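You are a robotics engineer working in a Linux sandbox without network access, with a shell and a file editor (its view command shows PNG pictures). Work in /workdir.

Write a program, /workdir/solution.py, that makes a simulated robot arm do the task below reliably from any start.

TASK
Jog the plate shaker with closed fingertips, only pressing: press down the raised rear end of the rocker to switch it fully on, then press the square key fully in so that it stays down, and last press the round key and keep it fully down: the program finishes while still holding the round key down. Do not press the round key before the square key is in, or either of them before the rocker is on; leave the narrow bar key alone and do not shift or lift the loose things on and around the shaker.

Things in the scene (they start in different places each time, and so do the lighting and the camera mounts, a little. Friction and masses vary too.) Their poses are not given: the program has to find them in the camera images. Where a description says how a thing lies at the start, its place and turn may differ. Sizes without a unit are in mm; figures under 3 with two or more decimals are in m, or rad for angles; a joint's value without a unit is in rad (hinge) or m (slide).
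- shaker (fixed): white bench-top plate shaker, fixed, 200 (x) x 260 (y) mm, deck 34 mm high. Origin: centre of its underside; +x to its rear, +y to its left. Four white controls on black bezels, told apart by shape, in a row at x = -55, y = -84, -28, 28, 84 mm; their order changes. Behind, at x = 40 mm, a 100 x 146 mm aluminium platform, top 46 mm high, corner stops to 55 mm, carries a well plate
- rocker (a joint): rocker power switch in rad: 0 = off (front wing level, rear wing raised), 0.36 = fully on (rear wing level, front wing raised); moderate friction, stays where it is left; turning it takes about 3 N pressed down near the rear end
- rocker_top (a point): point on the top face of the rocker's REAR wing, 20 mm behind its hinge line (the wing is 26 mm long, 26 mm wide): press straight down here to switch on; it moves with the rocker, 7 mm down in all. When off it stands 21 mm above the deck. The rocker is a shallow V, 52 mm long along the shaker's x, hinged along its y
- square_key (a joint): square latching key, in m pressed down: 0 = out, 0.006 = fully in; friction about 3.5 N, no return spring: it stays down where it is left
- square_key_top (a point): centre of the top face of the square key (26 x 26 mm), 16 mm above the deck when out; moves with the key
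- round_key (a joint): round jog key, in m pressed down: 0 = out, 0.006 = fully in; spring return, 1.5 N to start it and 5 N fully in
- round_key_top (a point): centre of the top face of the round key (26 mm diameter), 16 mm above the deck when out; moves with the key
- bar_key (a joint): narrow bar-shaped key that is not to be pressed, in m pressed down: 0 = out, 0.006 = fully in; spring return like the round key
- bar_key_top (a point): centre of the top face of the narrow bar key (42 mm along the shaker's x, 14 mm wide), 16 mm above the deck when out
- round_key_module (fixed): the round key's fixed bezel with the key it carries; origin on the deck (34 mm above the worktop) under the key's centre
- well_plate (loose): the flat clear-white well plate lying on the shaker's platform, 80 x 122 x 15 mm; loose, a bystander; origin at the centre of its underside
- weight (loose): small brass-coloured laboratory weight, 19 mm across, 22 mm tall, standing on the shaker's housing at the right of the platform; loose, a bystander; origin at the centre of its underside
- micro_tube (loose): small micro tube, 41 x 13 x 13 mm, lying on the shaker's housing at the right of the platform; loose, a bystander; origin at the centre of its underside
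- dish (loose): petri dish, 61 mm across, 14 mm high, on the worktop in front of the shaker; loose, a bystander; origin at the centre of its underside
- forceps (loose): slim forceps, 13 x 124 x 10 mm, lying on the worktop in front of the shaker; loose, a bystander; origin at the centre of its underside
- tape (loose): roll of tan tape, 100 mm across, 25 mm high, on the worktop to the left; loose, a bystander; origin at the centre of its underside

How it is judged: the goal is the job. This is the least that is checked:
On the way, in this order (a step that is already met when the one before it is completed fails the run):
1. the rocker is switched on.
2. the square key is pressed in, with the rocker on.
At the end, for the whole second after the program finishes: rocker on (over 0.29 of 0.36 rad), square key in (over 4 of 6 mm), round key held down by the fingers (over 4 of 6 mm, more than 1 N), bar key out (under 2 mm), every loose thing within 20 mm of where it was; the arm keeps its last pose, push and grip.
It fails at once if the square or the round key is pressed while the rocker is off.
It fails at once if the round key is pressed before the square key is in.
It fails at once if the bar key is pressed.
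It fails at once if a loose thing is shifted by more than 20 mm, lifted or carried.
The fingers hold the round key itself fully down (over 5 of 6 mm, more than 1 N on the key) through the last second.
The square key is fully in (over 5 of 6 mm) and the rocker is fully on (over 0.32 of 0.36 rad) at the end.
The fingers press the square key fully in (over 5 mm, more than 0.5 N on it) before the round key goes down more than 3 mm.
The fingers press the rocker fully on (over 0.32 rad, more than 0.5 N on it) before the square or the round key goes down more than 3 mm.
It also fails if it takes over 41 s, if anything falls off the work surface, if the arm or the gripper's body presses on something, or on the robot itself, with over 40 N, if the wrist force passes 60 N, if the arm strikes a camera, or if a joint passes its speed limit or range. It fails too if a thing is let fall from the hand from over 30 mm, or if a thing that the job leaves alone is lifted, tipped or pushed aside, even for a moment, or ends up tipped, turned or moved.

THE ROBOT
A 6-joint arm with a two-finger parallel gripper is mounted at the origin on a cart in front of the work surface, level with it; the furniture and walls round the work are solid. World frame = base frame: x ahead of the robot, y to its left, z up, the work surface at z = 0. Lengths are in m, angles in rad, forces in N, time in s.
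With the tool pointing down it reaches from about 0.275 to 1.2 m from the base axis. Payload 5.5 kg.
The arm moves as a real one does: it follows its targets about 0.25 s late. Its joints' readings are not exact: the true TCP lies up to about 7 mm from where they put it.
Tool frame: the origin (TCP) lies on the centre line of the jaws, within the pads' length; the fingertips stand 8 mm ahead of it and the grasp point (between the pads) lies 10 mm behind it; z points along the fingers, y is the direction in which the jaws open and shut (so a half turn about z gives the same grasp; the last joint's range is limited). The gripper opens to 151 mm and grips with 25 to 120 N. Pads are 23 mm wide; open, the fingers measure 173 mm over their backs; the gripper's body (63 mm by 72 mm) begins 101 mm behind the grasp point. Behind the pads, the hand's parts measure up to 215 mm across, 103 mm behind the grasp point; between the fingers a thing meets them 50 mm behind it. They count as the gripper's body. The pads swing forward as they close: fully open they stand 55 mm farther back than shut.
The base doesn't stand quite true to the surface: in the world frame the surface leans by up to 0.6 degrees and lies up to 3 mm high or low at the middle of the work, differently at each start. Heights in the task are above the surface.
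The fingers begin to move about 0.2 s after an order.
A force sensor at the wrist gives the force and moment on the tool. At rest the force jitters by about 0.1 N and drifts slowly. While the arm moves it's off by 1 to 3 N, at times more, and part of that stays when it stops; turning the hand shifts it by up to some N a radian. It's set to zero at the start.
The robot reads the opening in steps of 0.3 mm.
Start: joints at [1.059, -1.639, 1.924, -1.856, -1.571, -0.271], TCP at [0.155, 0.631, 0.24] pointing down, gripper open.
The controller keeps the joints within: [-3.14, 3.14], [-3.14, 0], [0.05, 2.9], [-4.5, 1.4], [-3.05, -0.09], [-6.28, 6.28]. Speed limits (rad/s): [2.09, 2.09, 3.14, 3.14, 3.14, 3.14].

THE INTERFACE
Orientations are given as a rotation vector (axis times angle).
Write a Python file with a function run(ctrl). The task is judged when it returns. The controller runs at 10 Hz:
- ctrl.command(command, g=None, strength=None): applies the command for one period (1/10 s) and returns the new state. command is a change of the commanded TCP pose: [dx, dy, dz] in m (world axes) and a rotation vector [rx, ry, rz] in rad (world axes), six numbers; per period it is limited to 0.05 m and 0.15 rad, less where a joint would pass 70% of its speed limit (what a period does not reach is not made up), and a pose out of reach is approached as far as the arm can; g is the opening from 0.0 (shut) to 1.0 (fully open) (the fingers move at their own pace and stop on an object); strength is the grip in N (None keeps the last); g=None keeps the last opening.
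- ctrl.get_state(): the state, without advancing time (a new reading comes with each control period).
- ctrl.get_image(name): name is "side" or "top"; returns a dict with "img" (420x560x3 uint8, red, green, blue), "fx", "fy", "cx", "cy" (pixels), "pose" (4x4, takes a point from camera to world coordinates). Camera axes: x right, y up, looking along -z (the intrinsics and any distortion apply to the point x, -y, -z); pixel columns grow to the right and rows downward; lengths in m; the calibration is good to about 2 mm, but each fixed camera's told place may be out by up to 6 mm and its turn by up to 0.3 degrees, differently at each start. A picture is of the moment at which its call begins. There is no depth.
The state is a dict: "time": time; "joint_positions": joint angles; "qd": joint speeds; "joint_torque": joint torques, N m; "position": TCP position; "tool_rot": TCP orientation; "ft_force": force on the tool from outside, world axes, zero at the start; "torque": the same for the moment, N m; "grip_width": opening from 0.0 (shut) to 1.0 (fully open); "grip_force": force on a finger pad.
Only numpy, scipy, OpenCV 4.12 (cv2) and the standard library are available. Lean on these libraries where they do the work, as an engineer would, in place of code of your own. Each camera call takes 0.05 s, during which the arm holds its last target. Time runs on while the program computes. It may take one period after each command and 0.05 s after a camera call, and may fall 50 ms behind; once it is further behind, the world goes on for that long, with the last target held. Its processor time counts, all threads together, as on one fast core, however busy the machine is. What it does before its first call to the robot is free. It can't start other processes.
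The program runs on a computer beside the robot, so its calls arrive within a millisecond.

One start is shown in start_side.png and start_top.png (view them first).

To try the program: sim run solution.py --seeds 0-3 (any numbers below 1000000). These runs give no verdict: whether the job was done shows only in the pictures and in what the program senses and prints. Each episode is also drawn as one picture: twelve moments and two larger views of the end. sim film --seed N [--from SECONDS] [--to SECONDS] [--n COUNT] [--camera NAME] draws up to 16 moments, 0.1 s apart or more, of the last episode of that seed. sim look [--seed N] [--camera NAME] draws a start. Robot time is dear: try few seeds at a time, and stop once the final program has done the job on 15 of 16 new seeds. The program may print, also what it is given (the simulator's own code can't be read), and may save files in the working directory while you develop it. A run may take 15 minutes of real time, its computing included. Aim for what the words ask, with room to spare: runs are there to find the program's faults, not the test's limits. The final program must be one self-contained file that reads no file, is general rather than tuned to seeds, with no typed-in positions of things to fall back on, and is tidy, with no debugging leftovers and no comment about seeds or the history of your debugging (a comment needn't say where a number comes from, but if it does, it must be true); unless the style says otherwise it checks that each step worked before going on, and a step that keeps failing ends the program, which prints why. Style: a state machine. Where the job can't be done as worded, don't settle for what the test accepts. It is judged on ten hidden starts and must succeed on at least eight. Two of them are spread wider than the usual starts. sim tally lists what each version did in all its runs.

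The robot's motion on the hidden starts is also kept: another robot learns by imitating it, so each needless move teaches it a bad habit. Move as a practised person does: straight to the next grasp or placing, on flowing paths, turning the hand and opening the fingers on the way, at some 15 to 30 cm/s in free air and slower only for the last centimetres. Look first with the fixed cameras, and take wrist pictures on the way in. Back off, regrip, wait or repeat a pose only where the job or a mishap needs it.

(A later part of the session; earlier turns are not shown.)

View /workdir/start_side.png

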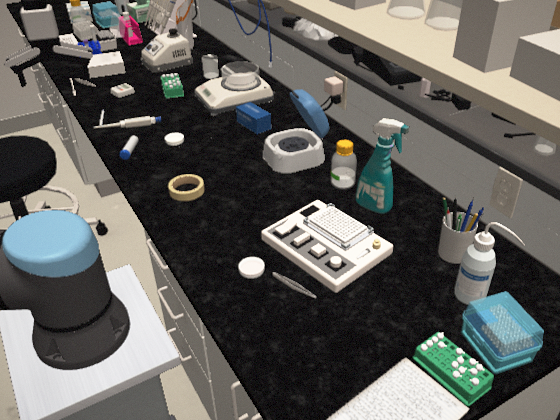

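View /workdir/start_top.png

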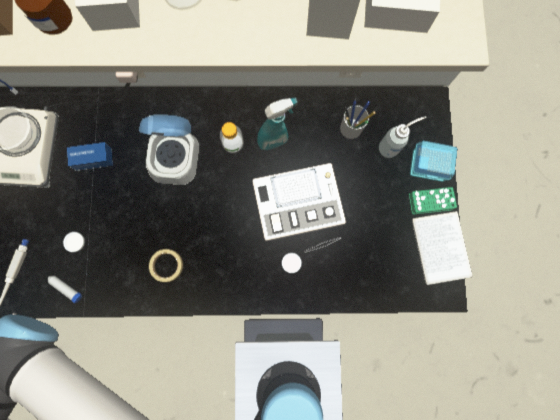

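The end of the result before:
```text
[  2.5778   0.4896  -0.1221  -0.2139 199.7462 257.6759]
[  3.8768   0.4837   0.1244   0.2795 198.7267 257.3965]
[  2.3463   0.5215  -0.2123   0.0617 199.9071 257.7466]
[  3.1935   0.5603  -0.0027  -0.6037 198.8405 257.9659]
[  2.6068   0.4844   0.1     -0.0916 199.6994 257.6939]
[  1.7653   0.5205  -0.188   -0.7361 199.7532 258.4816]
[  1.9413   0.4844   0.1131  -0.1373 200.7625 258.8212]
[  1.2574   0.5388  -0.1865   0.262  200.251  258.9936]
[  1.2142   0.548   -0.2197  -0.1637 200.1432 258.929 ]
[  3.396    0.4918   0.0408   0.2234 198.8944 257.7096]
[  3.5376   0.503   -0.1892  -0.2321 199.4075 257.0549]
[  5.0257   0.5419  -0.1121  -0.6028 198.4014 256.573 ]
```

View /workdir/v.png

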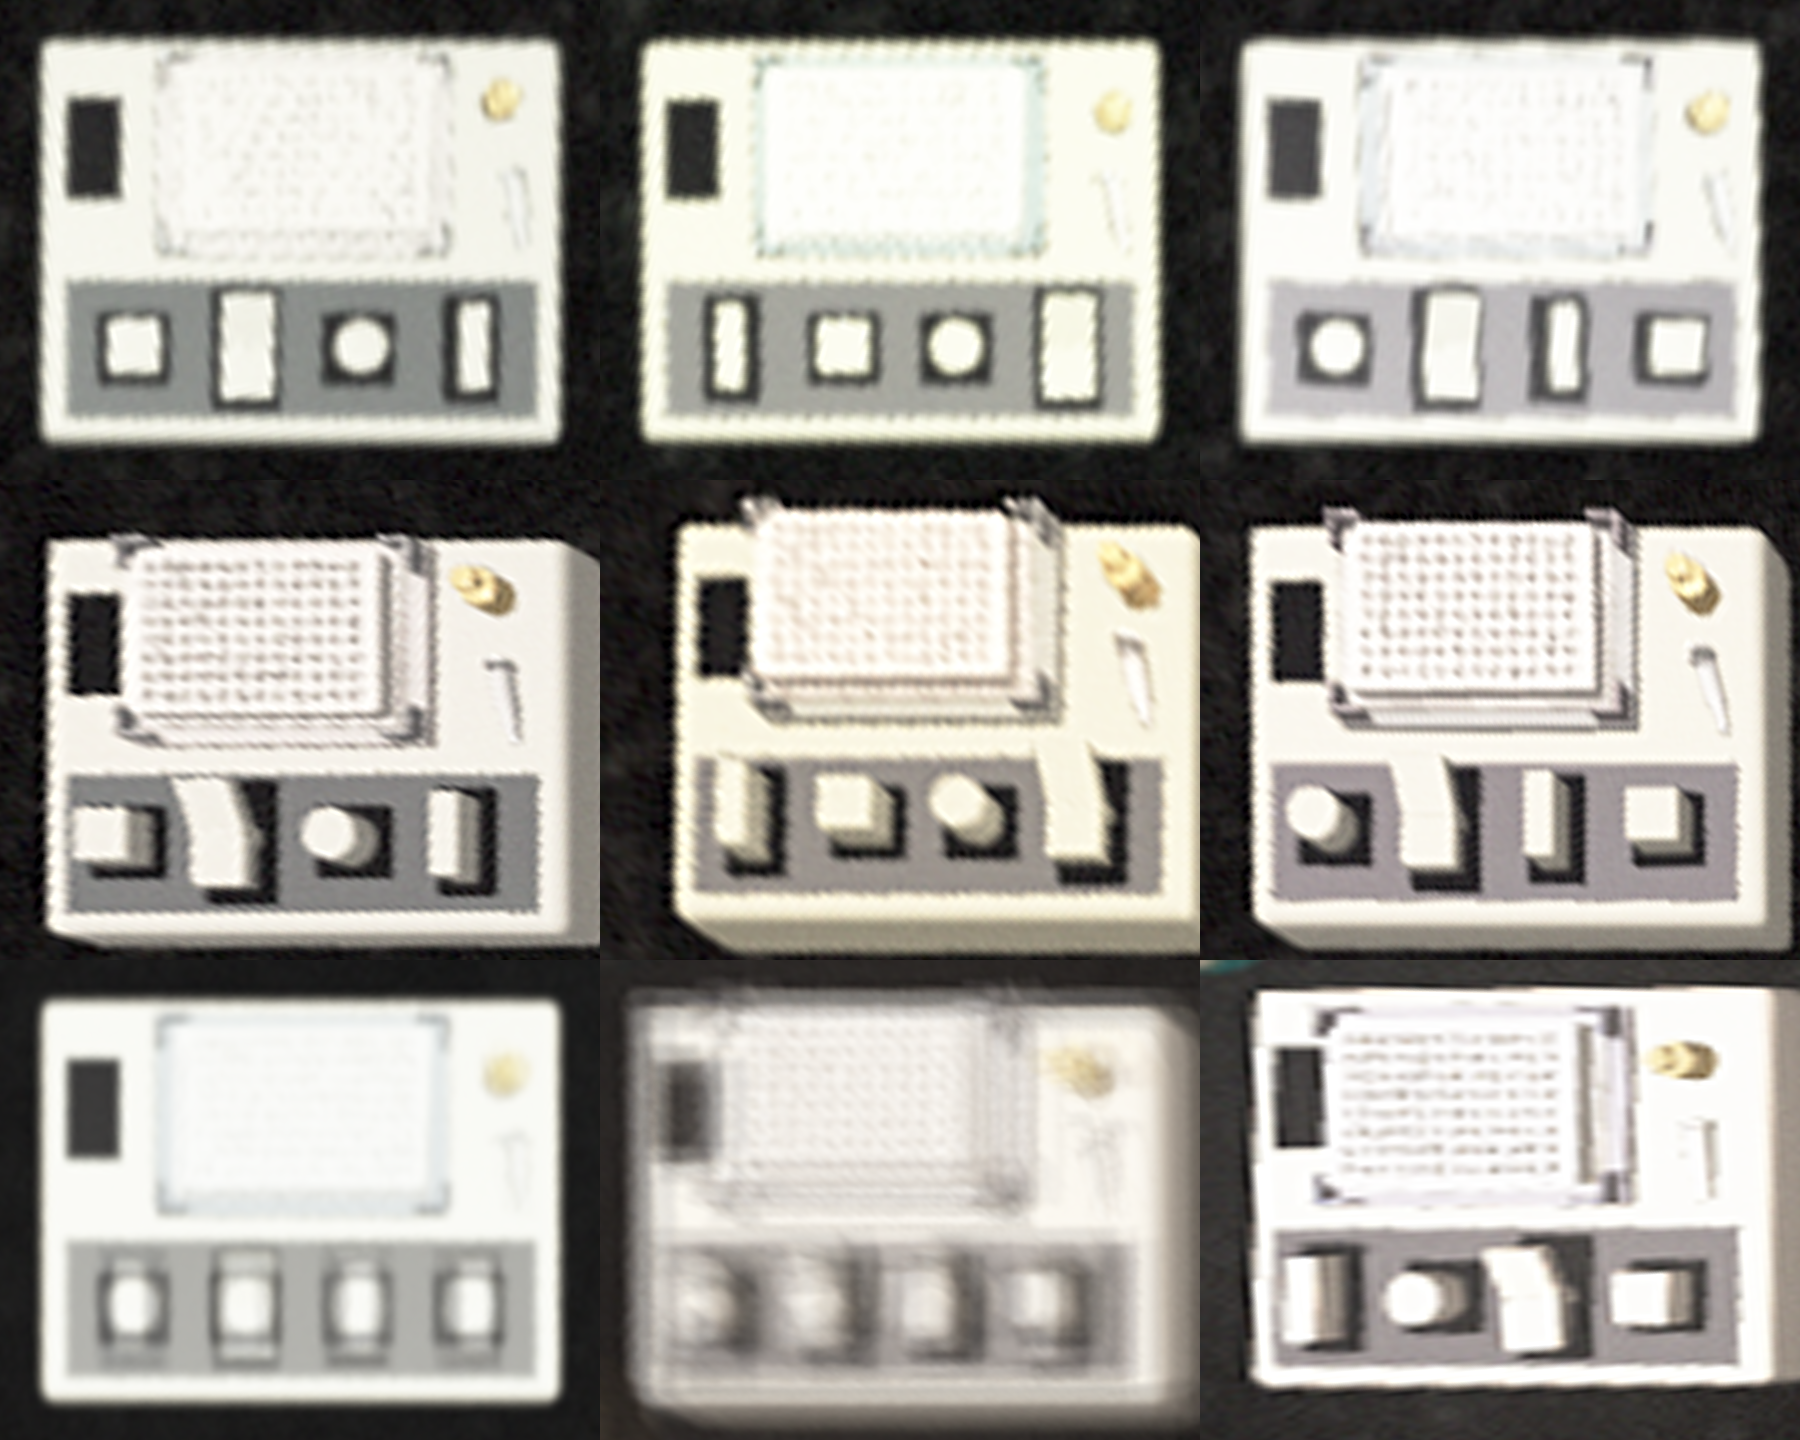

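```bash
cd /workdir; (sed -n '1,/^if __name__/p' p1.py | head -n -1; cat <<'E'
from scipy.spatial.transform import Rotation as R
from scipy.optimize import linear_sum_assignment
import time
def classify(c,p):
    X,Y=np.meshgrid(np.arange(-.026,.0261,.001),np.arange(-.016,.0161,.001),indexing='ij')
    T=[(abs(X)<.026)&(abs(Y)<.013),(abs(X)<.013)&(abs(Y)<.013),X**2+Y**2<.013**2,(abs(X)<.021)&(abs(Y)<.007)]
    T=[cv2.GaussianBlur(t.astype(np.float32),(0,0),1.7) for t in T]
    g=c['img'].mean(2)
    S=np.zeros((4,4));ys=[-.084,-.028,.028,.084]
    for j,y in enumerate(ys):
        uv=proj(c,W(p,np.stack([X-.055,Y+y,X*0+.05],-1)))
        v=map_coordinates(g,[uv[...,1],uv[...,0]],order=1)
        v=np.clip((v-170)/(v.max()-170),0,1)
        for i in range(4): S[i,j]=((v-T[i])**2).sum()
    print(S)
    return [ys[j] for j in linear_sum_assignment(S)[1]]
def run(ctrl):
    D={k:ctrl.get_image(k) for k in ('side','top')}
    p=coarse(D['top'])[1:4]; ys=classify(D['top'],p); print(p,ys)
    s=ctrl.get_state(); cp=np.array(s['position']); cr=R.from_rotvec(s['tool_rot'])
    log=[];ims=[]
    Rg=R.from_euler('z',p[2])*R.from_euler('x',np.pi)
    def go(P,Q=None,tag=''):
        nonlocal cp,cr,s
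        Q=cr if Q is None else Q
        s=ctrl.command(np.r_[P-cp,(Q*cr.inv()).as_rotvec()],g=0.);cp=P.copy();cr=Q
        log.append((tag,cp,s))
    def line(P,n,Q=None,tag=''):
        a=cp.copy();r=cr;w=np.zeros(3) if Q is None else (Q*r.inv()).as_rotvec()
        for i in range(1,n+1):
            t=i/n;u=t*t*(3-2*t)
            go(a+(P-a)*u,R.from_rotvec(w*u)*r,tag)
    def snap(tag): ims.append((tag,s,ctrl.get_image('side'),ctrl.get_image('top')))
    for k,(x,y,z) in enumerate([(-.035,ys[0],.055),(-.055,ys[1],.05),(-.055,ys[2],.05)]):
        top=W(p,np.array([x,y,z+.008]))
        if k==0:
            line(top+[0,0,.08],35,Rg,'fly');line(cp,5);snap('high')
        line(top+[0,0,.02],12,None,'hover');line(cp,6,None,'wait');snap('hover')
        f0=s['ft_force'][2]
        while s['ft_force'][2]-f0<10 and cp[2]>top[2]-.025: go(cp-[0,0,.0007],None,'press')
        line(cp,5,None,'hold');snap('down')
        if k<2: line(top+[0,0,.025],6,None,'up')
    pickle.dump((D,p,ys,log,ims),open('/workdir/data/e%d.pkl'%time.time_ns(),'wb'))
E
) > ex.py; sim run ex.py --seeds 0-1; ls pics; python3 - <<'E'
import pickle,glob,numpy as np
np.set_printoptions(precision=2,suppress=True,linewidth=170)
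D,p,ys,log,ims=pickle.load(open(sorted(glob.glob('/workdir/data/e*'))[0],'rb'))
for t,c,s in log: print(t,'%.2f'%s['time'],c*1e3,(s['position']-c)*1e3,s['ft_force'],s['torque']*1e3,'%.2f'%s['grip_width'])
E
```

```text
seed 0: stopped at 10.00 s: the force at the wrist passed 60 N (10.0 s)
  peaks (forces smoothed over 0.04 s; joint_speed as a share of its limit): {'wrist_N': 60.05, 'joint_speed': 0.42}
  printed:
    [[751.8455 809.3199 113.3847 667.9719]
     [377.2198 172.0946 391.8738  56.2289]
     [272.0295  53.1748 446.5995  27.6734]
     [ 58.4096 267.413  295.5282 306.9319]]
    (0.4895790100097656, -0.12205068969726562, np.float64(-0.213907895074309)) [0.028, 0.084, -0.028, -0.084]
seed 1: stopped at 9.99 s: the force at the wrist passed 60 N (9.99 s)
  peaks (forces smoothed over 0.04 s; joint_speed as a share of its limit): {'wrist_N': 60.35, 'joint_speed': 0.32}
  printed:
    [[108.8937 781.521  654.9738 736.8151]
     [408.9857 151.4309  52.0797 367.519 ]
     [470.1379  37.3435  28.2338 263.2126]
     [320.0217 260.2502 312.4002  53.8099]]
    (0.48371469116210936, 0.12437562561035156, np.float64(0.27952518827763506)) [-0.084, 0.028, -0.028, 0.084]
seed 0 drawn, picture: /workdir/pics/film_14_0.png
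seed 1 drawn, picture: /workdir/pics/film_14_1.png
2 run
film_14_0.png
film_14_1.png
Traceback (most recent call last):
  File "<stdin>", line 3, in <module>
IndexError: list index out of range
```

View /workdir/pics/film_14_0.png

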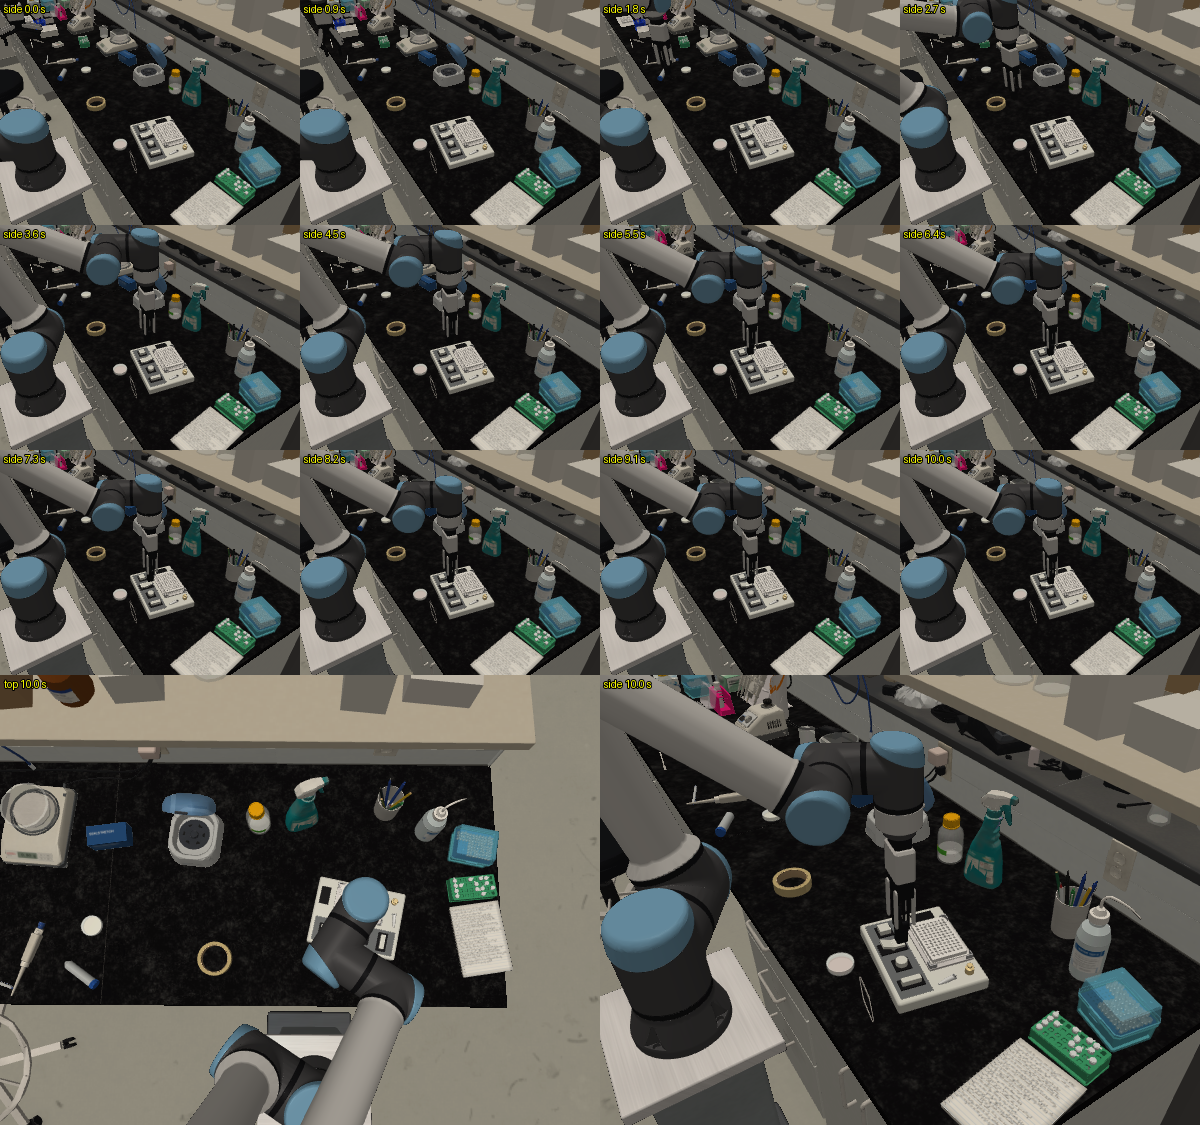

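```bash
cd /workdir; python3 - <<'E'
s=open('ex.py').read()
s=s.replace("<10 and","<8 and").replace(".0007",".0003").replace("line(top+[0,0,.02],12","line(top+[0,0,.012],12")
s=s.replace("        line(cp,5,None,'hold')","        go(np.r_[cp[:2],cp[2]+.0006],None,'stop');line(cp,5,None,'hold')")
s=s.replace("        log.append((tag,cp,s))","        log.append((tag,cp,s))\n        if np.linalg.norm(s['ft_force'])>30: pickle.dump((D,p,ys,log,ims),open('/workdir/data/f.pkl','wb'))")
open('ex.py','w').write(s)
E
sim run ex.py --seeds 0; cat > pl.py <<'E'
import pickle,glob,numpy as np
np.set_printoptions(precision=2,suppress=True,linewidth=170)
D,p,ys,log,ims=pickle.load(open((sorted(glob.glob('/workdir/data/e*')) or ['data/f.pkl'])[-1],'rb'))
for t,c,s in log: print(t,'%.2f'%s['time'],(c*1e3).round(1),(s['position']-c)*1e3,s['ft_force'].round(1),(s['torque']*1e3).round(),'%.2f'%s['grip_width'])
E
python3 pl.py
```

```text
seed 0: ran (27.8 s)
  peaks (forces smoothed over 0.04 s; joint_speed as a share of its limit): {'wrist_N': 20.08, 'joint_speed': 0.42}
  printed:
    [[751.8455 809.3199 113.3847 667.9719]
     [377.2198 172.0946 391.8738  56.2289]
     [272.0295  53.1748 446.5995  27.6734]
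     [ 58.4096 267.413  295.5282 306.9319]]
    (0.4895790100097656, -0.12205068969726562, np.float64(-0.213907895074309)) [0.028, 0.084, -0.028, -0.084]
seed 0 drawn, picture: /workdir/pics/film_15_0.png
1 run
fly 0.20 [155.7 629.5 239.8] [-0.64  1.66  0.27] [-0.3  0.2 -0.1] [19.  3. -6.] 1.00
fly 0.30 [157.9 624.5 239.1] [-2.56  6.03  0.8 ] [-0.5  0.1  0.2] [51. 28. 10.] 1.00
fly 0.40 [161.4 616.3 238. ] [-5.06 11.96  1.61] [-0.8  0.4  0.5] [70. 41.  3.] 0.93
fly 0.50 [166.1 605.3 236.5] [-7.81 18.48  2.54] [-0.4  0.7  0.1] [87. 40.  5.] 0.84
fly 0.60 [172.  591.5 234.6] [-10.53  25.03   3.44] [-1.1  0.6 -0.3] [89. 33.  7.] 0.73
fly 0.70 [178.9 575.2 232.4] [-13.13  31.33   4.31] [-1.4  0.7 -0.2] [107.  50.   4.] 0.59
fly 0.80 [186.9 556.5 229.9] [-15.48  37.32   5.24] [-0.9  1.1 -1. ] [93. 30.  3.] 0.48
fly 0.90 [195.7 535.8 227.1] [-17.63  42.86   6.08] [-1.  -0.  -0.8] [94. 30.  2.] 0.38
fly 1.00 [205.4 513.2 224.1] [-19.6   47.96   6.92] [ 0.   0.9 -1.2] [75. 40. -6.] 0.27
fly 1.10 [215.7 488.8 220.8] [-21.29  52.54   7.64] [-0.1  0.5 -0.6] [74. 27.  5.] 0.16
fly 1.20 [226.8 463.  217.3] [-22.81  56.65   8.29] [ 1.1  1.9 -0.7] [71.  7. -8.] 0.06
fly 1.30 [238.3 435.8 213.6] [-24.08  60.28   8.91] [-2.1  0.2 -0.4] [62. 26. -0.] 0.00
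fly 1.40 [250.4 407.5 209.8] [-25.14  63.41   9.41] [-0.1  2.6 -0.9] [59. 19. -4.] 0.00
fly 1.50 [262.8 378.3 205.9] [-25.98  66.09   9.84] [ 0.5  2.  -0.2] [51. 16. -2.] -0.00
fly 1.60 [275.6 348.5 201.8] [-26.68  68.3   10.17] [0.2 1.8 0.5] [ 40.  -6. -11.] 0.00
fly 1.70 [288.5 318.1 197.7] [-27.22  70.04  10.39] [-0.1  0.4 -0.3] [17. 20. -6.] -0.00
fly 1.80 [301.6 287.4 193.6] [-27.55  71.35  10.52] [-1.1  1.  -0.6] [ 1. -6.  2.] 0.00
fly 1.90 [314.7 256.6 189.4] [-27.74  72.24  10.56] [ 0.9 -0.5 -0. ] [-13.   0.  -3.] 0.00
fly 2.00 [327.8 225.9 185.3] [-27.76  72.69  10.5 ] [ 0.2 -0.1  0.1] [-5.  3. 13.] 0.00
fly 2.10 [340.8 195.5 181.2] [-27.69  72.73  10.32] [-0.3  0.2  1.1] [-17.  -9.  12.] 0.00
fly 2.20 [353.5 165.7 177.1] [-27.42  72.35  10.12] [-1.7 -0.6  0.2] [ -4. -14.   5.] -0.00
fly 2.30 [365.9 136.5 173.2] [-27.    71.5    9.87] [0.1 1.6 1.1] [-32.  -7.  -7.] 0.00
fly 2.40 [378.  108.2 169.4] [-26.43  70.15   9.54] [ 0.3 -0.5 -1.5] [-37. -33.  -5.] 0.00
fly 2.50 [389.6  81.  165.7] [-25.72  68.32   9.16] [-0.5 -0.4 -1. ] [-48. -33.   1.] 0.00
fly 2.60 [400.6  55.2 162.2] [-24.8   65.94   8.84] [-0.3 -1.7 -0.6] [-63. -31.  -8.] 0.00
fly 2.70 [411.   30.8 158.9] [-23.75  63.     8.44] [ 0.1  0.8 -1.6] [-68. -34.   2.] 0.00
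fly 2.80 [420.6   8.2 155.9] [-22.49  59.51   8.02] [ 1.6 -0.5 -2. ] [-83. -41. -13.] 0.00
fly 2.90 [429.5 -12.5 153.1] [-21.09  55.48   7.53] [ 1.1 -1.5  0.5] [-86. -46.  -8.] 0.00
fly 3.00 [437.4 -31.2 150.6] [-19.47  50.93   6.98] [-0.6 -2.8  0.5] [-92. -47.  -5.] 0.00
fly 3.10 [444.4 -47.5 148.4] [-17.68  45.85   6.31] [1.5 0.8 0.5] [-105.  -46.   -9.] 0.00
fly 3.20 [450.2 -61.2 146.5] [-15.66  40.29   5.59] [-0.1 -1.5 -0.4] [-110.  -40.   -2.] 0.00
fly 3.30 [455.  -72.3 145. ] [-13.39  34.24   4.78] [ 0.6 -1.4 -0.7] [-119.  -53.  -10.] 0.00
fly 3.40 [458.4 -80.5 143.9] [-10.92  27.7    3.89] [-0.4 -1.5  0.5] [-118.  -50.    0.] 0.00
fly 3.50 [460.6 -85.5 143.2] [-8.2  20.72  2.89] [ 1.  -0.3 -1. ] [-122.  -56.   -6.] 0.00
fly 3.60 [461.3 -87.3 143. ] [-5.24 13.25  1.88] [-0.1 -0.8 -1.4] [-150.  -67.    8.] 0.00
 3.70 [461.3 -87.3 143. ] [-2.78  7.05  0.99] [ 0.4 -1.1 -0.1] [-120.  -49.   -7.] 0.00
 3.80 [461.3 -87.3 143. ] [-1.37  3.51  0.5 ] [ 0.6 -1.   0. ] [-105.  -41.   -4.] 0.00
 3.90 [461.3 -87.3 143. ] [-0.66  1.68  0.27] [ 0.4 -0.9 -0.6] [-73. -18.  -6.] 0.00
 4.00 [461.3 -87.3 143. ] [-0.31  0.77  0.13] [-0.3 -0.1 -0.1] [-50.  -5.   3.] 0.00
 4.10 [461.3 -87.3 143. ] [-0.13  0.39  0.06] [ 0.1 -0.3 -0.1] [-36. -17.  -1.] 0.00
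hover 4.30 [461.3 -87.3 141.7] [-0.02  0.07  1.31] [ 0.3 -0.2  0. ] [-32. -22.  -5.] 0.00
hover 4.40 [461.3 -87.3 138. ] [0.04 0.02 4.51] [-0.2 -0.1  0. ] [-44.  -8.  -2.] 0.00
hover 4.50 [461.3 -87.3 132.4] [ 0.09 -0.03  8.49] [ 0.4 -0.4  0.1] [-41. -19.  -1.] 0.00
hover 4.60 [461.3 -87.3 125.4] [ 0.12 -0.07 12.28] [ 0.5 -0.2  0.3] [-39. -16.  -8.] 0.00
hover 4.70 [461.3 -87.3 117.4] [ 0.14 -0.07 15.39] [-0.  -1.   0.5] [-31. -14.   2.] -0.00
hover 4.80 [461.3 -87.3 109. ] [ 0.16 -0.09 17.65] [-0.2 -0.8 -0.4] [-37.  -5.  -8.] -0.00
hover 4.90 [461.3 -87.3 100.6] [ 0.18 -0.1  18.89] [ 0.6 -0.9  0.3] [-33. -10.   2.] 0.00
hover 5.00 [461.3 -87.3  92.6] [ 0.19 -0.11 19.03] [ 0.7 -1.  -0.1] [-43.  -7.  -6.] 0.00
hover 5.10 [461.3 -87.3  85.6] [ 0.17 -0.1  18.08] [-0.8 -0.3 -0.9] [-47.  -8.  -6.] 0.00
hover 5.20 [461.3 -87.3  80. ] [ 0.15 -0.1  16.03] [ 0.2 -1.6 -0.6] [-47.  -3.  -7.] 0.00
hover 5.30 [461.3 -87.3  76.3] [ 0.1  -0.06 12.84] [ 0.9 -0.8 -0.7] [-37. -24.  -5.] 0.00
hover 5.40 [461.3 -87.3  75. ] [ 0.05 -0.02  8.54] [-0.2  0.1 -1.2] [-43. -25.  -9.] 0.00
wait 5.50 [461.3 -87.3  75. ] [-0.02  0.01  4.61] [-0.2 -0.9 -0.4] [-35. -12.  -3.] 0.00
wait 5.60 [461.3 -87.3  75. ] [-0.03  0.01  2.29] [ 0.1 -0.5 -0.2] [-41. -18.  -2.] 0.00
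wait 5.70 [461.3 -87.3  75. ] [-0.01  0.01  1.1 ] [ 0.2 -0.6 -0.2] [-47. -18.  -7.] 0.00
wait 5.80 [461.3 -87.3  75. ] [-0.01  0.02  0.5 ] [ 0.4 -0.5 -0.2] [-48. -11.  -7.] 0.00
wait 5.90 [461.3 -87.3  75. ] [-0.01  0.01  0.24] [ 0.4 -0.6 -0.1] [-46. -17.  -5.] -0.00
wait 6.00 [461.3 -87.3  75. ] [-0.    0.    0.11] [ 0.6 -0.4 -0.1] [-40. -27.  -5.] -0.00
press 6.20 [461.3 -87.3  74.7] [ 0.01 -0.    0.31] [ 0.4 -0.4 -0.1] [-46. -21.  -2.] 0.00
press 6.30 [461.3 -87.3  74.4] [ 0.03 -0.    0.53] [ 0.3 -0.5 -0.2] [-40. -25.  -8.] 0.00
press 6.40 [461.3 -87.3  74.1] [0.01 0.01 0.61] [ 0.4 -0.5 -0.3] [-43. -22.  -2.] -0.00
press 6.50 [461.3 -87.3  73.8] [ 0.   -0.    0.66] [ 0.3 -0.4 -0.1] [-43. -22.  -3.] -0.00
press 6.60 [461.3 -87.3  73.5] [0.03 0.   0.71] [ 0.3 -0.5 -0.1] [-37. -17.  -6.] 0.00
press 6.70 [461.3 -87.3  73.2] [ 0.   -0.01  0.71] [ 0.6 -0.3 -0. ] [-44. -29.  -6.] 0.00
press 6.80 [461.3 -87.3  72.9] [ 0.02 -0.    0.72] [ 0.2 -0.3 -0.1] [-40. -14.  -9.] 0.00
press 6.90 [461.3 -87.3  72.6] [ 0.   -0.    0.72] [ 0.  -0.3  0.2] [-32.  -9.  -1.] -0.00
press 7.00 [461.3 -87.3  72.3] [0.02 0.01 0.72] [ 0.1 -0.  -0.1] [-37. -15.   7.] 0.00
press 7.10 [461.3 -87.3  72. ] [-0.   -0.01  0.71] [ 0.1 -0.  -0. ] [-39. -11.   4.] 0.00
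press 7.20 [461.3 -87.3  71.7] [ 0.01 -0.    0.71] [ 0.1 -0.  -0.1] [-31. -11.   3.] 0.00
press 7.30 [461.3 -87.3  71.4] [0.01 0.02 0.71] [ 0.3 -0.2 -0.2] [-34. -16.  -3.] -0.00
press 7.40 [461.3 -87.3  71.1] [ 0.01 -0.    0.72] [ 0.3 -0.3  0. ] [-50. -20.  -6.] 0.00
press 7.50 [461.3 -87.3  70.8] [ 0.03 -0.01  0.73] [ 0.4 -0.4 -0.2] [-43. -26.  -3.] -0.00
press 7.60 [461.3 -87.3  70.5] [0.   0.01 0.72] [ 0.5 -0.2 -0.3] [-41. -22. -11.] 0.00
press 7.70 [461.3 -87.3  70.2] [ 0.03 -0.02  0.75] [0.  0.1 1.5] [ 70. 165.  -3.] 0.00
press 7.80 [461.3 -87.3  69.9] [ 0.1  -0.04  0.81] [0.2 0.5 2.1] [153. 159.  -3.] 0.00
press 7.90 [461.3 -87.3  69.6] [ 0.15 -0.07  0.87] [0.5 0.5 2.4] [153.   6. -12.] 0.00
press 8.00 [461.3 -87.3  69.3] [ 0.21 -0.09  0.9 ] [0.8 0.2 2.4] [ 155. -138.   -0.] 0.00
press 8.10 [461.3 -87.3  69. ] [ 0.28 -0.12  0.96] [1.4 0.5 2.7] [ 161. -284.   -3.] 0.00
press 8.20 [461.3 -87.3  68.7] [ 0.31 -0.12  0.97] [1.6 0.3 2.7] [ 163. -433.   -3.] 0.00
press 8.30 [461.3 -87.3  68.4] [ 0.37 -0.13  1.01] [2.  0.2 2.9] [ 167. -569.   -9.] 0.00
press 8.40 [461.3 -87.3  68.1] [ 0.43 -0.15  1.06] [2.1 0.  3.1] [ 169. -703.   -1.] 0.00
press 8.50 [461.3 -87.3  67.8] [ 0.46 -0.15  1.07] [2.6 0.2 3. ] [ 169. -839.   -5.] 0.00
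press 8.60 [461.3 -87.3  67.5] [ 0.51 -0.17  1.11] [2.9 0.1 3.1] [ 172. -982.    0.] 0.00
press 8.70 [461.3 -87.3  67.2] [ 0.56 -0.18  1.14] [3.1 0.  3.2] [  167. -1098.    -9.] 0.00
press 8.80 [461.3 -87.3  66.9] [ 0.61 -0.2   1.18] [3.5 0.1 3.1] [  157. -1197.    -5.] 0.00
press 8.90 [461.3 -87.3  66.6] [ 0.62 -0.22  1.17] [ 3.1 -0.1  3. ] [   98. -1122.   -14.] 0.00
press 9.00 [461.3 -87.3  66.3] [ 0.59 -0.23  1.16] [ 3.  -0.4  3.2] [   47. -1121.   -17.] 0.00
press 9.10 [461.3 -87.3  66. ] [ 0.58 -0.23  1.16] [ 2.8 -0.4  3. ] [   -4. -1101.   -15.] 0.00
press 9.20 [461.3 -87.3  65.7] [ 0.59 -0.24  1.17] [ 2.9 -0.7  3. ] [  -37. -1094.    -1.] 0.00
press 9.30 [461.3 -87.3  65.4] [ 0.58 -0.25  1.16] [ 2.8 -0.7  3.1] [  -60. -1079.    -6.] 0.00
press 9.40 [461.3 -87.3  65.1] [ 0.59 -0.25  1.17] [ 2.8 -0.6  3.1] [  -85. -1058.   -12.] 0.00
press 9.50 [461.3 -87.3  64.8] [ 0.57 -0.27  1.16] [ 2.7 -0.7  2.8] [ -102. -1040.    -8.] 0.00
press 9.60 [461.3 -87.3  64.5] [ 0.56 -0.28  1.14] [ 3.  -0.9  3.1] [ -125. -1034.    -9.] 0.00
press 9.70 [461.3 -87.3  64.2] [ 0.57 -0.26  1.16] [ 2.7 -1.   2.8] [ -143. -1022.    -7.] 0.00
press 9.80 [461.3 -87.3  63.9] [ 0.56 -0.29  1.15] [ 2.7 -1.   2.8] [ -158. -1014.    -9.] 0.00
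press 9.90 [461.3 -87.3  63.6] [ 0.56 -0.27  1.17] [ 2.5 -1.   2.8] [-171. -990.   -3.] 0.00
press 10.00 [461.3 -87.3  63.3] [ 0.55 -0.26  1.14] [ 2.6 -1.2  2.8] [-184. -982.  -14.] 0.00
press 10.10 [461.3 -87.3  63. ] [ 0.55 -0.26  1.13] [ 2.7 -1.1  3. ] [-173. -975.   -3.] 0.00
press 10.20 [461.3 -87.3  62.7] [ 0.55 -0.27  1.14] [ 2.6 -1.   2.8] [-180. -966.  -13.] 0.00
press 10.30 [461.3 -87.3  62.4] [ 0.54 -0.26  1.14] [ 2.9 -1.3  2.9] [ -188. -1026.   -14.] 0.00
press 10.40 [461.3 -87.3  62.1] [ 0.57 -0.28  1.16] [ 2.8 -1.   2.9] [ -175. -1069.   -12.] 0.00
press 10.50 [461.3 -87.3  61.8] [ 0.53 -0.26  1.13] [ 2.7 -1.   2.9] [-173. -948.  -12.] 0.00
press 10.60 [461.3 -87.3  61.5] [ 0.52 -0.26  1.12] [ 2.9 -1.   2.9] [-178. -974.  -21.] 0.00
press 10.70 [461.3 -87.3  61.2] [ 0.57 -0.27  1.16] [ 3.2 -1.   3. ] [ -156. -1035.   -20.] 0.00
press 10.80 [461.3 -87.3  60.9] [ 0.59 -0.3   1.23] [-0.6  0.7 10.4] [527. 335. -19.] 0.00
stop 10.90 [461.3 -87.3  61.5] [ 0.63 -0.35  0.56] [-4.   2.5 17.4] [1226. 1760.  -27.] 0.00
hold 11.00 [461.3 -87.3  61.5] [ 0.63 -0.35  0.58] [-3.5  2.4 15.8] [1137. 1593.  -32.] 0.00
hold 11.10 [461.3 -87.3  61.5] [ 0.61 -0.33  0.6 ] [-2.5  1.6 13.6] [ 924. 1145.  -21.] 0.00
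hold 11.20 [461.3 -87.3  61.5] [ 0.63 -0.33  0.64] [-1.8  1.5 12.3] [792. 870. -22.] 0.00
hold 11.30 [461.3 -87.3  61.5] [ 0.61 -0.32  0.63] [-1.5  1.2 11.6] [712. 726. -27.] 0.00
hold 11.40 [461.3 -87.3  61.5] [ 0.61 -0.3   0.64] [-1.4  1.1 11.4] [679. 651. -32.] 0.00
up 11.60 [461.3 -87.3  63.5] [ 0.59 -0.3  -1.28] [0.1 0.5 7.8] [395.  13. -17.] 0.00
up 11.70 [461.3 -87.3  68.4] [ 0.18 -0.1  -5.87] [ 0.1 -0.8 -0.3] [-40.  10.  -5.] 0.00
up 11.80 [461.3 -87.3  74.8] [ -0.05   0.04 -10.29] [ 0.4 -0.5 -0.3] [-39. -21. -10.] 0.00
up 11.90 [461.3 -87.3  81.1] [ -0.04   0.03 -12.79] [ 1.  -0.9 -0.6] [-45. -30. -11.] -0.00
up 12.00 [461.3 -87.3  86. ] [  0.02  -0.01 -12.65] [ 0.6 -1.1 -1. ] [-47. -15.   3.] 0.00
up 12.10 [461.3 -87.3  88. ] [ 0.1  -0.05 -9.38] [ 0.3 -0.5 -0.4] [-46. -22.   1.] 0.00
hover 12.20 [461.2 -86.1  87.6] [ 0.3  -1.18 -4.85] [ 0.5 -0.8  0.4] [-54. -23.   4.] 0.00
hover 12.30 [460.8 -82.9  86.7] [ 0.66 -3.95 -1.41] [-0.1 -0.2 -0.2] [-69. -11.   0.] 0.00
hover 12.40 [460.1 -78.   85.2] [ 1.07 -7.36  1.  ] [-0.5 -0.4 -0.2] [-83.  -8.  -2.] 0.00
hover 12.50 [459.3 -72.   83.3] [  1.49 -10.64   2.69] [ 0.5 -0.1 -0. ] [-84. -40.  -5.] -0.00
hover 12.60 [458.4 -65.1  81.2] [  1.84 -13.37   3.83] [0.7 0.1 0.4] [-79. -27.  -6.] 0.00
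hover 12.70 [457.5 -57.8  79. ] [  2.1  -15.31   4.56] [ 0.1 -1.5 -0.1] [-70. -29.  -2.] 0.00
hover 12.80 [456.5 -50.5  76.8] [  2.25 -16.38   4.95] [ 0.1 -0.2 -0.2] [-49. -32.  -3.] 0.00
hover 12.90 [455.6 -43.6  74.7] [  2.28 -16.51   5.03] [ 0.1 -0.7 -0.5] [-61. -17. -11.] 0.00
hover 13.00 [454.9 -37.5  72.8] [  2.19 -15.7    4.79] [ 0.6 -1.3  0.1] [-27. -30. -13.] -0.00
hover 13.10 [454.2 -32.7  71.3] [  1.93 -13.93   4.24] [ 0.6  0.4 -0.4] [-15. -20.  -3.] -0.00
hover 13.20 [453.8 -29.5  70.4] [  1.55 -11.18   3.41] [ 0.1 -0.4  0.4] [-10. -12.   3.] 0.00
hover 13.30 [453.7 -28.3  70. ] [ 1.04 -7.45  2.28] [ 0.7 -0.7 -0.8] [-17.  -7. -12.] -0.00
wait 13.40 [453.7 -28.3  70. ] [ 0.55 -4.02  1.21] [ 0.  -0.2 -0.2] [ 3.  2. -6.] 0.00
wait 13.50 [453.7 -28.3  70. ] [ 0.28 -1.99  0.6 ] [-0.3  0.  -0.2] [ 2. -1. -0.] -0.00
wait 13.60 [453.7 -28.3  70. ] [ 0.13 -0.97  0.29] [-0.  -0.3 -0.3] [-19. -15.  -8.] -0.00
wait 13.70 [453.7 -28.3  70. ] [ 0.08 -0.46  0.15] [ 0.2 -0.6 -0.3] [-46. -18.  -6.] 0.00
wait 13.80 [453.7 -28.3  70. ] [ 0.04 -0.22  0.07] [ 0.1 -0.7 -0.1] [-39. -11. -11.] 0.00
wait 13.90 [453.7 -28.3  70. ] [ 0.03 -0.1   0.04] [ 0.1 -0.6 -0. ] [-42. -20.  -0.] 0.00
press 14.10 [453.7 -28.3  69.7] [ 0.02 -0.02  0.3 ] [ 0.1 -0.4  0.1] [-47. -11. -11.] 0.00
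press 14.20 [453.7 -28.3  69.4] [ 0.02 -0.03  0.5 ] [ 0.2 -0.4 -0.1] [-42. -11.   3.] 0.00
press 14.30 [453.7 -28.3  69.1] [ 0.03 -0.02  0.61] [ 0.1 -0.4 -0. ] [-37.  -8.   3.] 0.00
press 14.40 [453.7 -28.3  68.8] [ 0.02 -0.02  0.68] [ 0.3 -0.7 -0.2] [-45. -13.   0.] 0.00
press 14.50 [453.7 -28.3  68.5] [ 0.01 -0.01  0.69] [ 0.2 -0.4  0.1] [-43. -20.  -9.] 0.00
press 14.60 [453.7 -28.3  68.2] [ 0.01 -0.    0.7 ] [ 0.1 -0.5  0. ] [-50.  -7.  -2.] 0.00
press 14.70 [453.7 -28.3  67.9] [0.   0.01 0.7 ] [ 0.2 -0.7 -0.2] [-43. -22.  -5.] 0.00
press 14.80 [453.7 -28.3  67.6] [ 0.01 -0.01  0.72] [ 0.1 -0.6 -0.2] [-49. -15.  -7.] 0.00
press 14.90 [453.7 -28.3  67.3] [0.   0.   0.71] [ 0.1 -0.8 -0.2] [-50. -18.  -3.] 0.00
press 15.00 [453.7 -28.3  67. ] [ 0.01 -0.    0.72] [ 0.1 -0.7 -0.3] [-44. -16.  -3.] 0.00
press 15.10 [453.7 -28.3  66.7] [0.   0.01 0.71] [ 0.2 -0.4  0. ] [-50. -19.  -2.] -0.00
press 15.20 [453.7 -28.3  66.4] [ 0.02 -0.01  0.72] [ 0.  -0.8 -0. ] [-55. -14.   3.] -0.00
press 15.30 [453.7 -28.3  66.1] [0.02 0.   0.73] [ 0.1 -0.8 -0.1] [-48. -22.  -3.] 0.00
press 15.40 [453.7 -28.3  65.8] [ 0.01 -0.    0.72] [ 0.1 -0.8  0. ] [-48.  -9.  -5.] 0.00
press 15.50 [453.7 -28.3  65.5] [ 0.01 -0.01  0.72] [ 0.1 -0.9 -0. ] [-51.  -8.  -2.] 0.00
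press 15.60 [453.7 -28.3  65.2] [-0.   -0.    0.71] [ 0.2 -1.1 -0. ] [-52. -10.  -4.] 0.00
press 15.70 [453.7 -28.3  64.9] [-0.    0.01  0.7 ] [ 0.3 -0.7 -0.1] [-45. -25.   6.] 0.00
press 15.80 [453.7 -28.3  64.6] [ 0.02 -0.01  0.73] [ 0.4 -0.5 -0.2] [-52. -13.  -2.] 0.00
press 15.90 [453.7 -28.3  64.3] [ 0.01 -0.    0.72] [ 0.4 -0.5 -0.3] [-40. -16.  -7.] 0.00
press 16.00 [453.7 -28.3  64. ] [ 0.02 -0.01  0.72] [ 0.3 -0.4 -0. ] [-41. -15.  -6.] 0.00
press 16.10 [453.7 -28.3  63.7] [ 0.05 -0.01  0.78] [-1.1  0.5  3.3] [283. 602.   2.] 0.00
press 16.20 [453.7 -28.3  63.4] [ 0.05 -0.02  0.81] [-1.3  0.2  3. ] [282. 597.   6.] 0.00
press 16.30 [453.7 -28.3  63.1] [ 0.06 -0.03  0.81] [-1.3  0.2  3.2] [280. 605.  10.] 0.00
press 16.40 [453.7 -28.3  62.8] [ 0.06 -0.01  0.82] [-1.8  0.2  3.3] [279. 603.   7.] 0.00
press 16.50 [453.7 -28.3  62.5] [ 0.06 -0.01  0.81] [-1.3  0.5  3.2] [294. 583.   4.] 0.00
press 16.60 [453.7 -28.3  62.2] [ 0.07 -0.04  0.83] [-1.3  0.4  3.3] [286. 585.  11.] 0.00
press 16.70 [453.7 -28.3  61.9] [ 0.04 -0.    0.8 ] [-1.5  0.6  3.2] [292. 571.   3.] 0.00
press 16.80 [453.7 -28.3  61.6] [ 0.07 -0.02  0.81] [-1.2  0.6  3.1] [293. 571.   9.] 0.00
press 16.90 [453.7 -28.3  61.3] [ 0.07 -0.03  0.83] [-0.9  0.5  3.2] [290. 560.   0.] 0.00
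press 17.00 [453.7 -28.3  61. ] [ 0.09 -0.03  0.83] [-1.2  0.2  3.2] [287. 545.  -1.] 0.00
press 17.10 [453.7 -28.3  60.7] [ 0.06 -0.01  0.81] [-1.   0.5  3.4] [291. 548.   1.] 0.00
press 17.20 [453.7 -28.3  60.4] [ 0.06 -0.01  0.8 ] [-1.   0.2  3.2] [288. 536.   2.] 0.00
press 17.30 [453.7 -28.3  60.1] [ 0.08 -0.01  0.82] [-1.3  0.3  3.2] [292. 539.  19.] 0.00
press 17.40 [453.7 -28.3  59.8] [ 0.07 -0.03  0.82] [-1.3  0.1  3.2] [285. 530.   7.] 0.00
press 17.50 [453.7 -28.3  59.5] [ 0.07 -0.01  0.81] [-1.3 -0.   3.1] [277. 519.   7.] 0.00
press 17.60 [453.7 -28.3  59.2] [ 0.08 -0.01  0.82] [-1.3  0.   2.6] [287. 530.   4.] 0.00
press 17.70 [453.7 -28.3  58.9] [ 0.09 -0.03  0.83] [-1.5  0.   2.8] [293. 526.   1.] 0.00
press 17.80 [453.7 -28.3  58.6] [ 0.08 -0.01  0.83] [-1.3  0.3  3.1] [300. 525.   3.] 0.00
press 17.90 [453.7 -28.3  58.3] [ 0.08 -0.01  0.83] [-1.3  0.5  2.8] [304. 509.  11.] 0.00
press 18.00 [453.7 -28.3  58. ] [ 0.09 -0.01  0.83] [-1.3  0.5  3.1] [301. 500.   6.] 0.00
press 18.10 [453.7 -28.3  57.7] [ 0.08 -0.01  0.82] [-1.2  0.2  3.2] [310. 492.   1.] 0.00
press 18.20 [453.7 -28.3  57.4] [ 0.14 -0.03  0.94] [-4.7  1.9 10.7] [ 985. 1926.    8.] 0.00
stop 18.30 [453.7 -28.3  58. ] [ 0.18 -0.06  0.22] [-7.4  3.  16.5] [1459. 3123.   -1.] 0.00
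hold 18.40 [453.7 -28.3  58. ] [ 0.17 -0.03  0.23] [-7.2  2.9 15.3] [1398. 2990.    4.] 0.00
hold 18.50 [453.7 -28.3  58. ] [ 0.17 -0.05  0.26] [-6.2  2.2 13.1] [1196. 2530.    3.] 0.00
hold 18.60 [453.7 -28.3  58. ] [ 0.16 -0.03  0.28] [-5.6  2.1 11.9] [1073. 2240.    0.] 0.00
hold 18.70 [453.7 -28.3  58. ] [ 0.17 -0.04  0.31] [-5.   1.9 11. ] [1021. 2096.    9.] 0.00
hold 18.80 [453.7 -28.3  58. ] [ 0.17 -0.04  0.3 ] [-4.9  1.9 10.4] [ 988. 2019.    5.] 0.00
up 19.00 [453.7 -28.3  59.9] [ 0.13 -0.02 -1.52] [-3.5  0.9  7.4] [ 709. 1437.    7.] 0.00
up 19.10 [453.7 -28.3  64.5] [-0.01  0.   -5.69] [ 0.3 -0.7 -0.4] [-42. -19. -10.] 0.00
up 19.20 [453.7 -28.3  70.5] [-0.06  0.04 -9.71] [-0.2 -0.4 -0.1] [-37. -13. -16.] 0.00
up 19.30 [453.7 -28.3  76.5] [ -0.05   0.03 -12.07] [-0.5 -0.4 -0.6] [-43.  -6.  -3.] 0.00
up 19.40 [453.7 -28.3  81.1] [  0.01  -0.01 -11.93] [ 0.1 -0.9 -1.4] [-49. -12.  -5.] 0.00
up 19.50 [453.7 -28.3  83. ] [ 0.1  -0.05 -8.85] [ 0.5 -0.2  0. ] [-42. -20.  -6.] 0.00
hover 19.60 [453.2 -30.4  82.7] [ 0.58  1.97 -4.67] [ 1.   0.3 -0.3] [ -5. -38.  -6.] -0.00
hover 19.70 [451.9 -36.4  82. ] [ 1.69  7.14 -1.61] [ 0.5 -0.1 -0. ] [ 26. -35.  -4.] -0.00
hover 19.80 [449.9 -45.4  81. ] [ 3.04 13.51  0.41] [0.1 0.4 0. ] [ 46. -41.  -6.] 0.00
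hover 19.90 [447.5 -56.7  79.6] [ 4.39 19.59  1.79] [-0.7 -0.3  0.1] [ 54. -42. -10.] -0.00
hover 20.00 [444.7 -69.5  78.1] [ 5.54 24.67  2.69] [ 0.8  0.4 -0.4] [ 55. -29.  -5.] -0.00
hover 20.10 [441.8 -83.   76.5] [ 6.41 28.29  3.26] [ 1.  -1.1 -0.4] [ 14. -31.  -7.] -0.00
hover 20.20 [438.8 -96.6  74.9] [ 6.93 30.28  3.56] [ 0.1 -0.6  0.3] [ -3. -28.   3.] 0.00
hover 20.30 [ 436.1 -109.4   73.4] [ 7.07 30.56  3.63] [0.5 0.3 0.2] [-26. -17.   1.] -0.00
hover 20.40 [ 433.6 -120.6   72. ] [ 6.77 29.07  3.45] [ 0.3 -0.2  0.4] [-57. -26. -14.] -0.00
hover 20.50 [ 431.6 -129.6   71. ] [ 6.08 25.78  3.1 ] [-0.5 -1.  -0.5] [-78.  -7. -14.] 0.00
hover 20.60 [ 430.4 -135.6   70.3] [ 4.9  20.72  2.48] [ 1.2 -0.8 -0.3] [-98. -17.  -5.] 0.00
hover 20.70 [ 429.9 -137.7   70. ] [ 3.32 13.83  1.66] [ 0.8 -0.8 -1.1] [-127.   -1.   -2.] 0.00
wait 20.80 [ 429.9 -137.7   70. ] [1.83 7.46 0.89] [-0.2 -1.2  0.1] [-126.    7.   -4.] 0.00
wait 20.90 [ 429.9 -137.7   70. ] [0.94 3.72 0.46] [ 0.  -0.8 -0.8] [-98.  10.  -4.] 0.00
wait 21.00 [ 429.9 -137.7   70. ] [0.45 1.78 0.22] [-0.2 -0.6 -0.1] [-64.  -5.  -1.] 0.00
wait 21.10 [ 429.9 -137.7   70. ] [0.22 0.84 0.1 ] [ 0.4 -0.3  0. ] [-53. -10.  -2.] 0.00
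wait 21.20 [ 429.9 -137.7   70. ] [0.1  0.39 0.05] [ 0.2 -0.3  0.2] [-41.  -7.  -5.] 0.00
wait 21.30 [ 429.9 -137.7   70. ] [0.05 0.17 0.02] [0.1 0.  0. ] [-35.  -6.   2.] 0.00
press 21.50 [ 429.9 -137.7   69.7] [0.04 0.02 0.32] [ 0.1 -0.1  0. ] [-30. -19.  -3.] -0.00
press 21.60 [ 429.9 -137.7   69.4] [0.01 0.02 0.49] [ 0.4 -0.2  0.1] [-47. -18.  -0.] 0.00
press 21.70 [ 429.9 -137.7   69.1] [0.03 0.   0.62] [ 0.1 -0.2 -0.1] [-38.  -7.  -6.] 0.00
press 21.80 [ 429.9 -137.7   68.8] [ 0.02 -0.    0.67] [0.4 0.  0. ] [-28. -11.  -8.] -0.00
press 21.90 [ 429.9 -137.7   68.5] [ 0.01 -0.01  0.69] [ 0.2 -0.   0.1] [-30. -13.  -3.] 0.00
press 22.00 [ 429.9 -137.7   68.2] [0.02 0.01 0.72] [0.1 0.  0.3] [-27. -16.  -0.] -0.00
press 22.10 [ 429.9 -137.7   67.9] [0.02 0.   0.74] [ 0.2 -0.2  0.3] [-35. -11.  -2.] -0.00
press 22.20 [ 429.9 -137.7   67.6] [-0.   -0.01  0.72] [ 0.3 -0.1 -0.1] [-25. -17.  -8.] -0.00
press 22.30 [ 429.9 -137.7   67.3] [ 0.   -0.    0.71] [ 0.3  0.1 -0. ] [-31. -17.  -8.] 0.00
press 22.40 [ 429.9 -137.7   67. ] [-0.   -0.    0.71] [0.1 0.1 0. ] [-27.  -9.  -2.] 0.00
press 22.50 [ 429.9 -137.7   66.7] [ 0.01 -0.01  0.73] [ 0.3 -0.   0. ] [-31. -24.  -2.] 0.00
press 22.60 [ 429.9 -137.7   66.4] [ 0.01 -0.    0.72] [ 0.1 -0.1  0.1] [-35. -21.  -9.] 0.00
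press 22.70 [ 429.9 -137.7   66.1] [ 0.01 -0.01  0.71] [ 0.3 -0.1 -0.1] [-36. -22. -12.] 0.00
press 22.80 [ 429.9 -137.7   65.8] [ 0.01 -0.01  0.72] [ 0.4 -0.  -0.2] [-29. -23.  -9.] 0.00
press 22.90 [ 429.9 -137.7   65.5] [ 0.01 -0.01  0.72] [ 0.4  0.  -0. ] [-31. -20. -12.] 0.00
press 23.00 [ 429.9 -137.7   65.2] [0.   0.01 0.72] [ 0.2 -0.3  0.1] [-42. -15.   1.] 0.00
press 23.10 [ 429.9 -137.7   64.9] [0.01 0.01 0.71] [ 0.3 -0.2  0.1] [-38. -20.  -5.] 0.00
press 23.20 [ 429.9 -137.7   64.6] [ 0.01 -0.01  0.72] [-0.  -0.2  0. ] [-36. -13.  -6.] 0.00
press 23.30 [ 429.9 -137.7   64.3] [ 0.01 -0.01  0.72] [ 0.3 -0.2  0.1] [-32. -15.   3.] 0.00
press 23.40 [ 429.9 -137.7   64. ] [ 0.02 -0.01  0.73] [ 0.2 -0.3  0.1] [-42. -15.  -1.] 0.00
press 23.50 [ 429.9 -137.7   63.7] [0.01 0.01 0.71] [ 0.2 -0.  -0.1] [-38. -11.   9.] 0.00
press 23.60 [ 429.9 -137.7   63.4] [-0.    0.01  0.7 ] [ 0.5 -0.3 -0. ] [-41. -19.  -5.] 0.00
press 23.70 [ 429.9 -137.7   63.1] [ 0.04 -0.02  0.76] [-0.6 -0.1  1.6] [125. 193.   7.] 0.00
press 23.80 [ 429.9 -137.7   62.8] [ 0.04 -0.01  0.76] [-0.2  0.1  1.6] [146. 222.  -1.] 0.00
press 23.90 [ 429.9 -137.7   62.5] [ 0.02 -0.03  0.76] [-0.4  0.1  1.6] [173. 258.   2.] 0.00
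press 24.00 [ 429.9 -137.7   62.2] [ 0.04 -0.02  0.78] [-0.7  0.   1.7] [195. 267.  -6.] 0.00
press 24.10 [ 429.9 -137.7   61.9] [ 0.04 -0.03  0.78] [-0.4  0.2  1.7] [211. 291.  -2.] 0.00
press 24.20 [ 429.9 -137.7   61.6] [ 0.04 -0.03  0.79] [-0.4  0.1  2. ] [235. 309.  -0.] 0.00
press 24.30 [ 429.9 -137.7   61.3] [ 0.04 -0.02  0.79] [-0.3  0.1  2.1] [257. 344.  -5.] 0.00
press 24.40 [ 429.9 -137.7   61. ] [ 0.04 -0.02  0.79] [-0.5  0.1  2.4] [278. 361.  -4.] 0.00
press 24.50 [ 429.9 -137.7   60.7] [ 0.05 -0.03  0.8 ] [-0.8  0.   2.6] [302. 391.  -3.] 0.00
press 24.60 [ 429.9 -137.7   60.4] [ 0.04 -0.01  0.79] [-0.8  0.5  3. ] [338. 421.  -3.] 0.00
press 24.70 [ 429.9 -137.7   60.1] [ 0.04 -0.02  0.81] [-1.1  0.6  3. ] [366. 449.   5.] 0.00
press 24.80 [ 429.9 -137.7   59.8] [ 0.06 -0.03  0.82] [-1.2  0.9  3.3] [389. 458.   9.] 0.00
press 24.90 [ 429.9 -137.7   59.5] [ 0.06 -0.03  0.82] [-1.3  0.8  3.3] [405. 503.   6.] 0.00
press 25.00 [ 429.9 -137.7   59.2] [ 0.07 -0.03  0.82] [-1.4  0.7  3.5] [429. 509.   5.] 0.00
press 25.10 [ 429.9 -137.7   58.9] [ 0.08 -0.04  0.85] [-1.4  0.7  3.6] [457. 542.   3.] 0.00
press 25.20 [ 429.9 -137.7   58.6] [ 0.06 -0.03  0.83] [-1.3  0.8  3.8] [468. 564.   2.] 0.00
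press 25.30 [ 429.9 -137.7   58.3] [ 0.06 -0.04  0.83] [-1.4  0.8  4. ] [502. 600.   1.] 0.00
press 25.40 [ 429.9 -137.7   58. ] [ 0.07 -0.04  0.84] [-1.4  0.9  4.1] [521. 597.   9.] 0.00
press 25.50 [ 429.9 -137.7   57.7] [ 0.07 -0.03  0.84] [-1.4  1.1  4.3] [546. 634.   5.] 0.00
press 25.60 [ 429.9 -137.7   57.4] [ 0.09 -0.05  0.86] [-1.4  0.8  4.5] [565. 658.  -1.] 0.00
press 25.70 [ 429.9 -137.7   57.1] [ 0.09 -0.04  0.87] [-1.7  0.9  5. ] [587. 685.  -3.] 0.00
press 25.80 [ 429.9 -137.7   56.8] [ 0.1  -0.06  0.93] [-4.7  3.1 12.2] [1466. 1859.   -0.] 0.00
stop 25.90 [ 429.9 -137.7   57.4] [ 0.14 -0.09  0.23] [-7.4  5.2 18.2] [2246. 2982.   -3.] 0.00
hold 26.00 [ 429.9 -137.7   57.4] [ 0.13 -0.11  0.24] [-7.2  5.1 17.4] [2211. 2927.    2.] 0.00
hold 26.10 [ 429.9 -137.7   57.4] [ 0.14 -0.1   0.29] [-6.3  4.4 15.7] [1971. 2577.    3.] 0.00
hold 26.20 [ 429.9 -137.7   57.4] [ 0.14 -0.09  0.32] [-5.9  4.  14.3] [1817. 2369.    9.] 0.00
hold 26.30 [ 429.9 -137.7   57.4] [ 0.13 -0.08  0.33] [-5.5  3.9 13.6] [1739. 2251.    0.] 0.00
hold 26.40 [ 429.9 -137.7   57.4] [ 0.12 -0.09  0.34] [-5.4  3.8 13.5] [1696. 2197.    4.] 0.00
```

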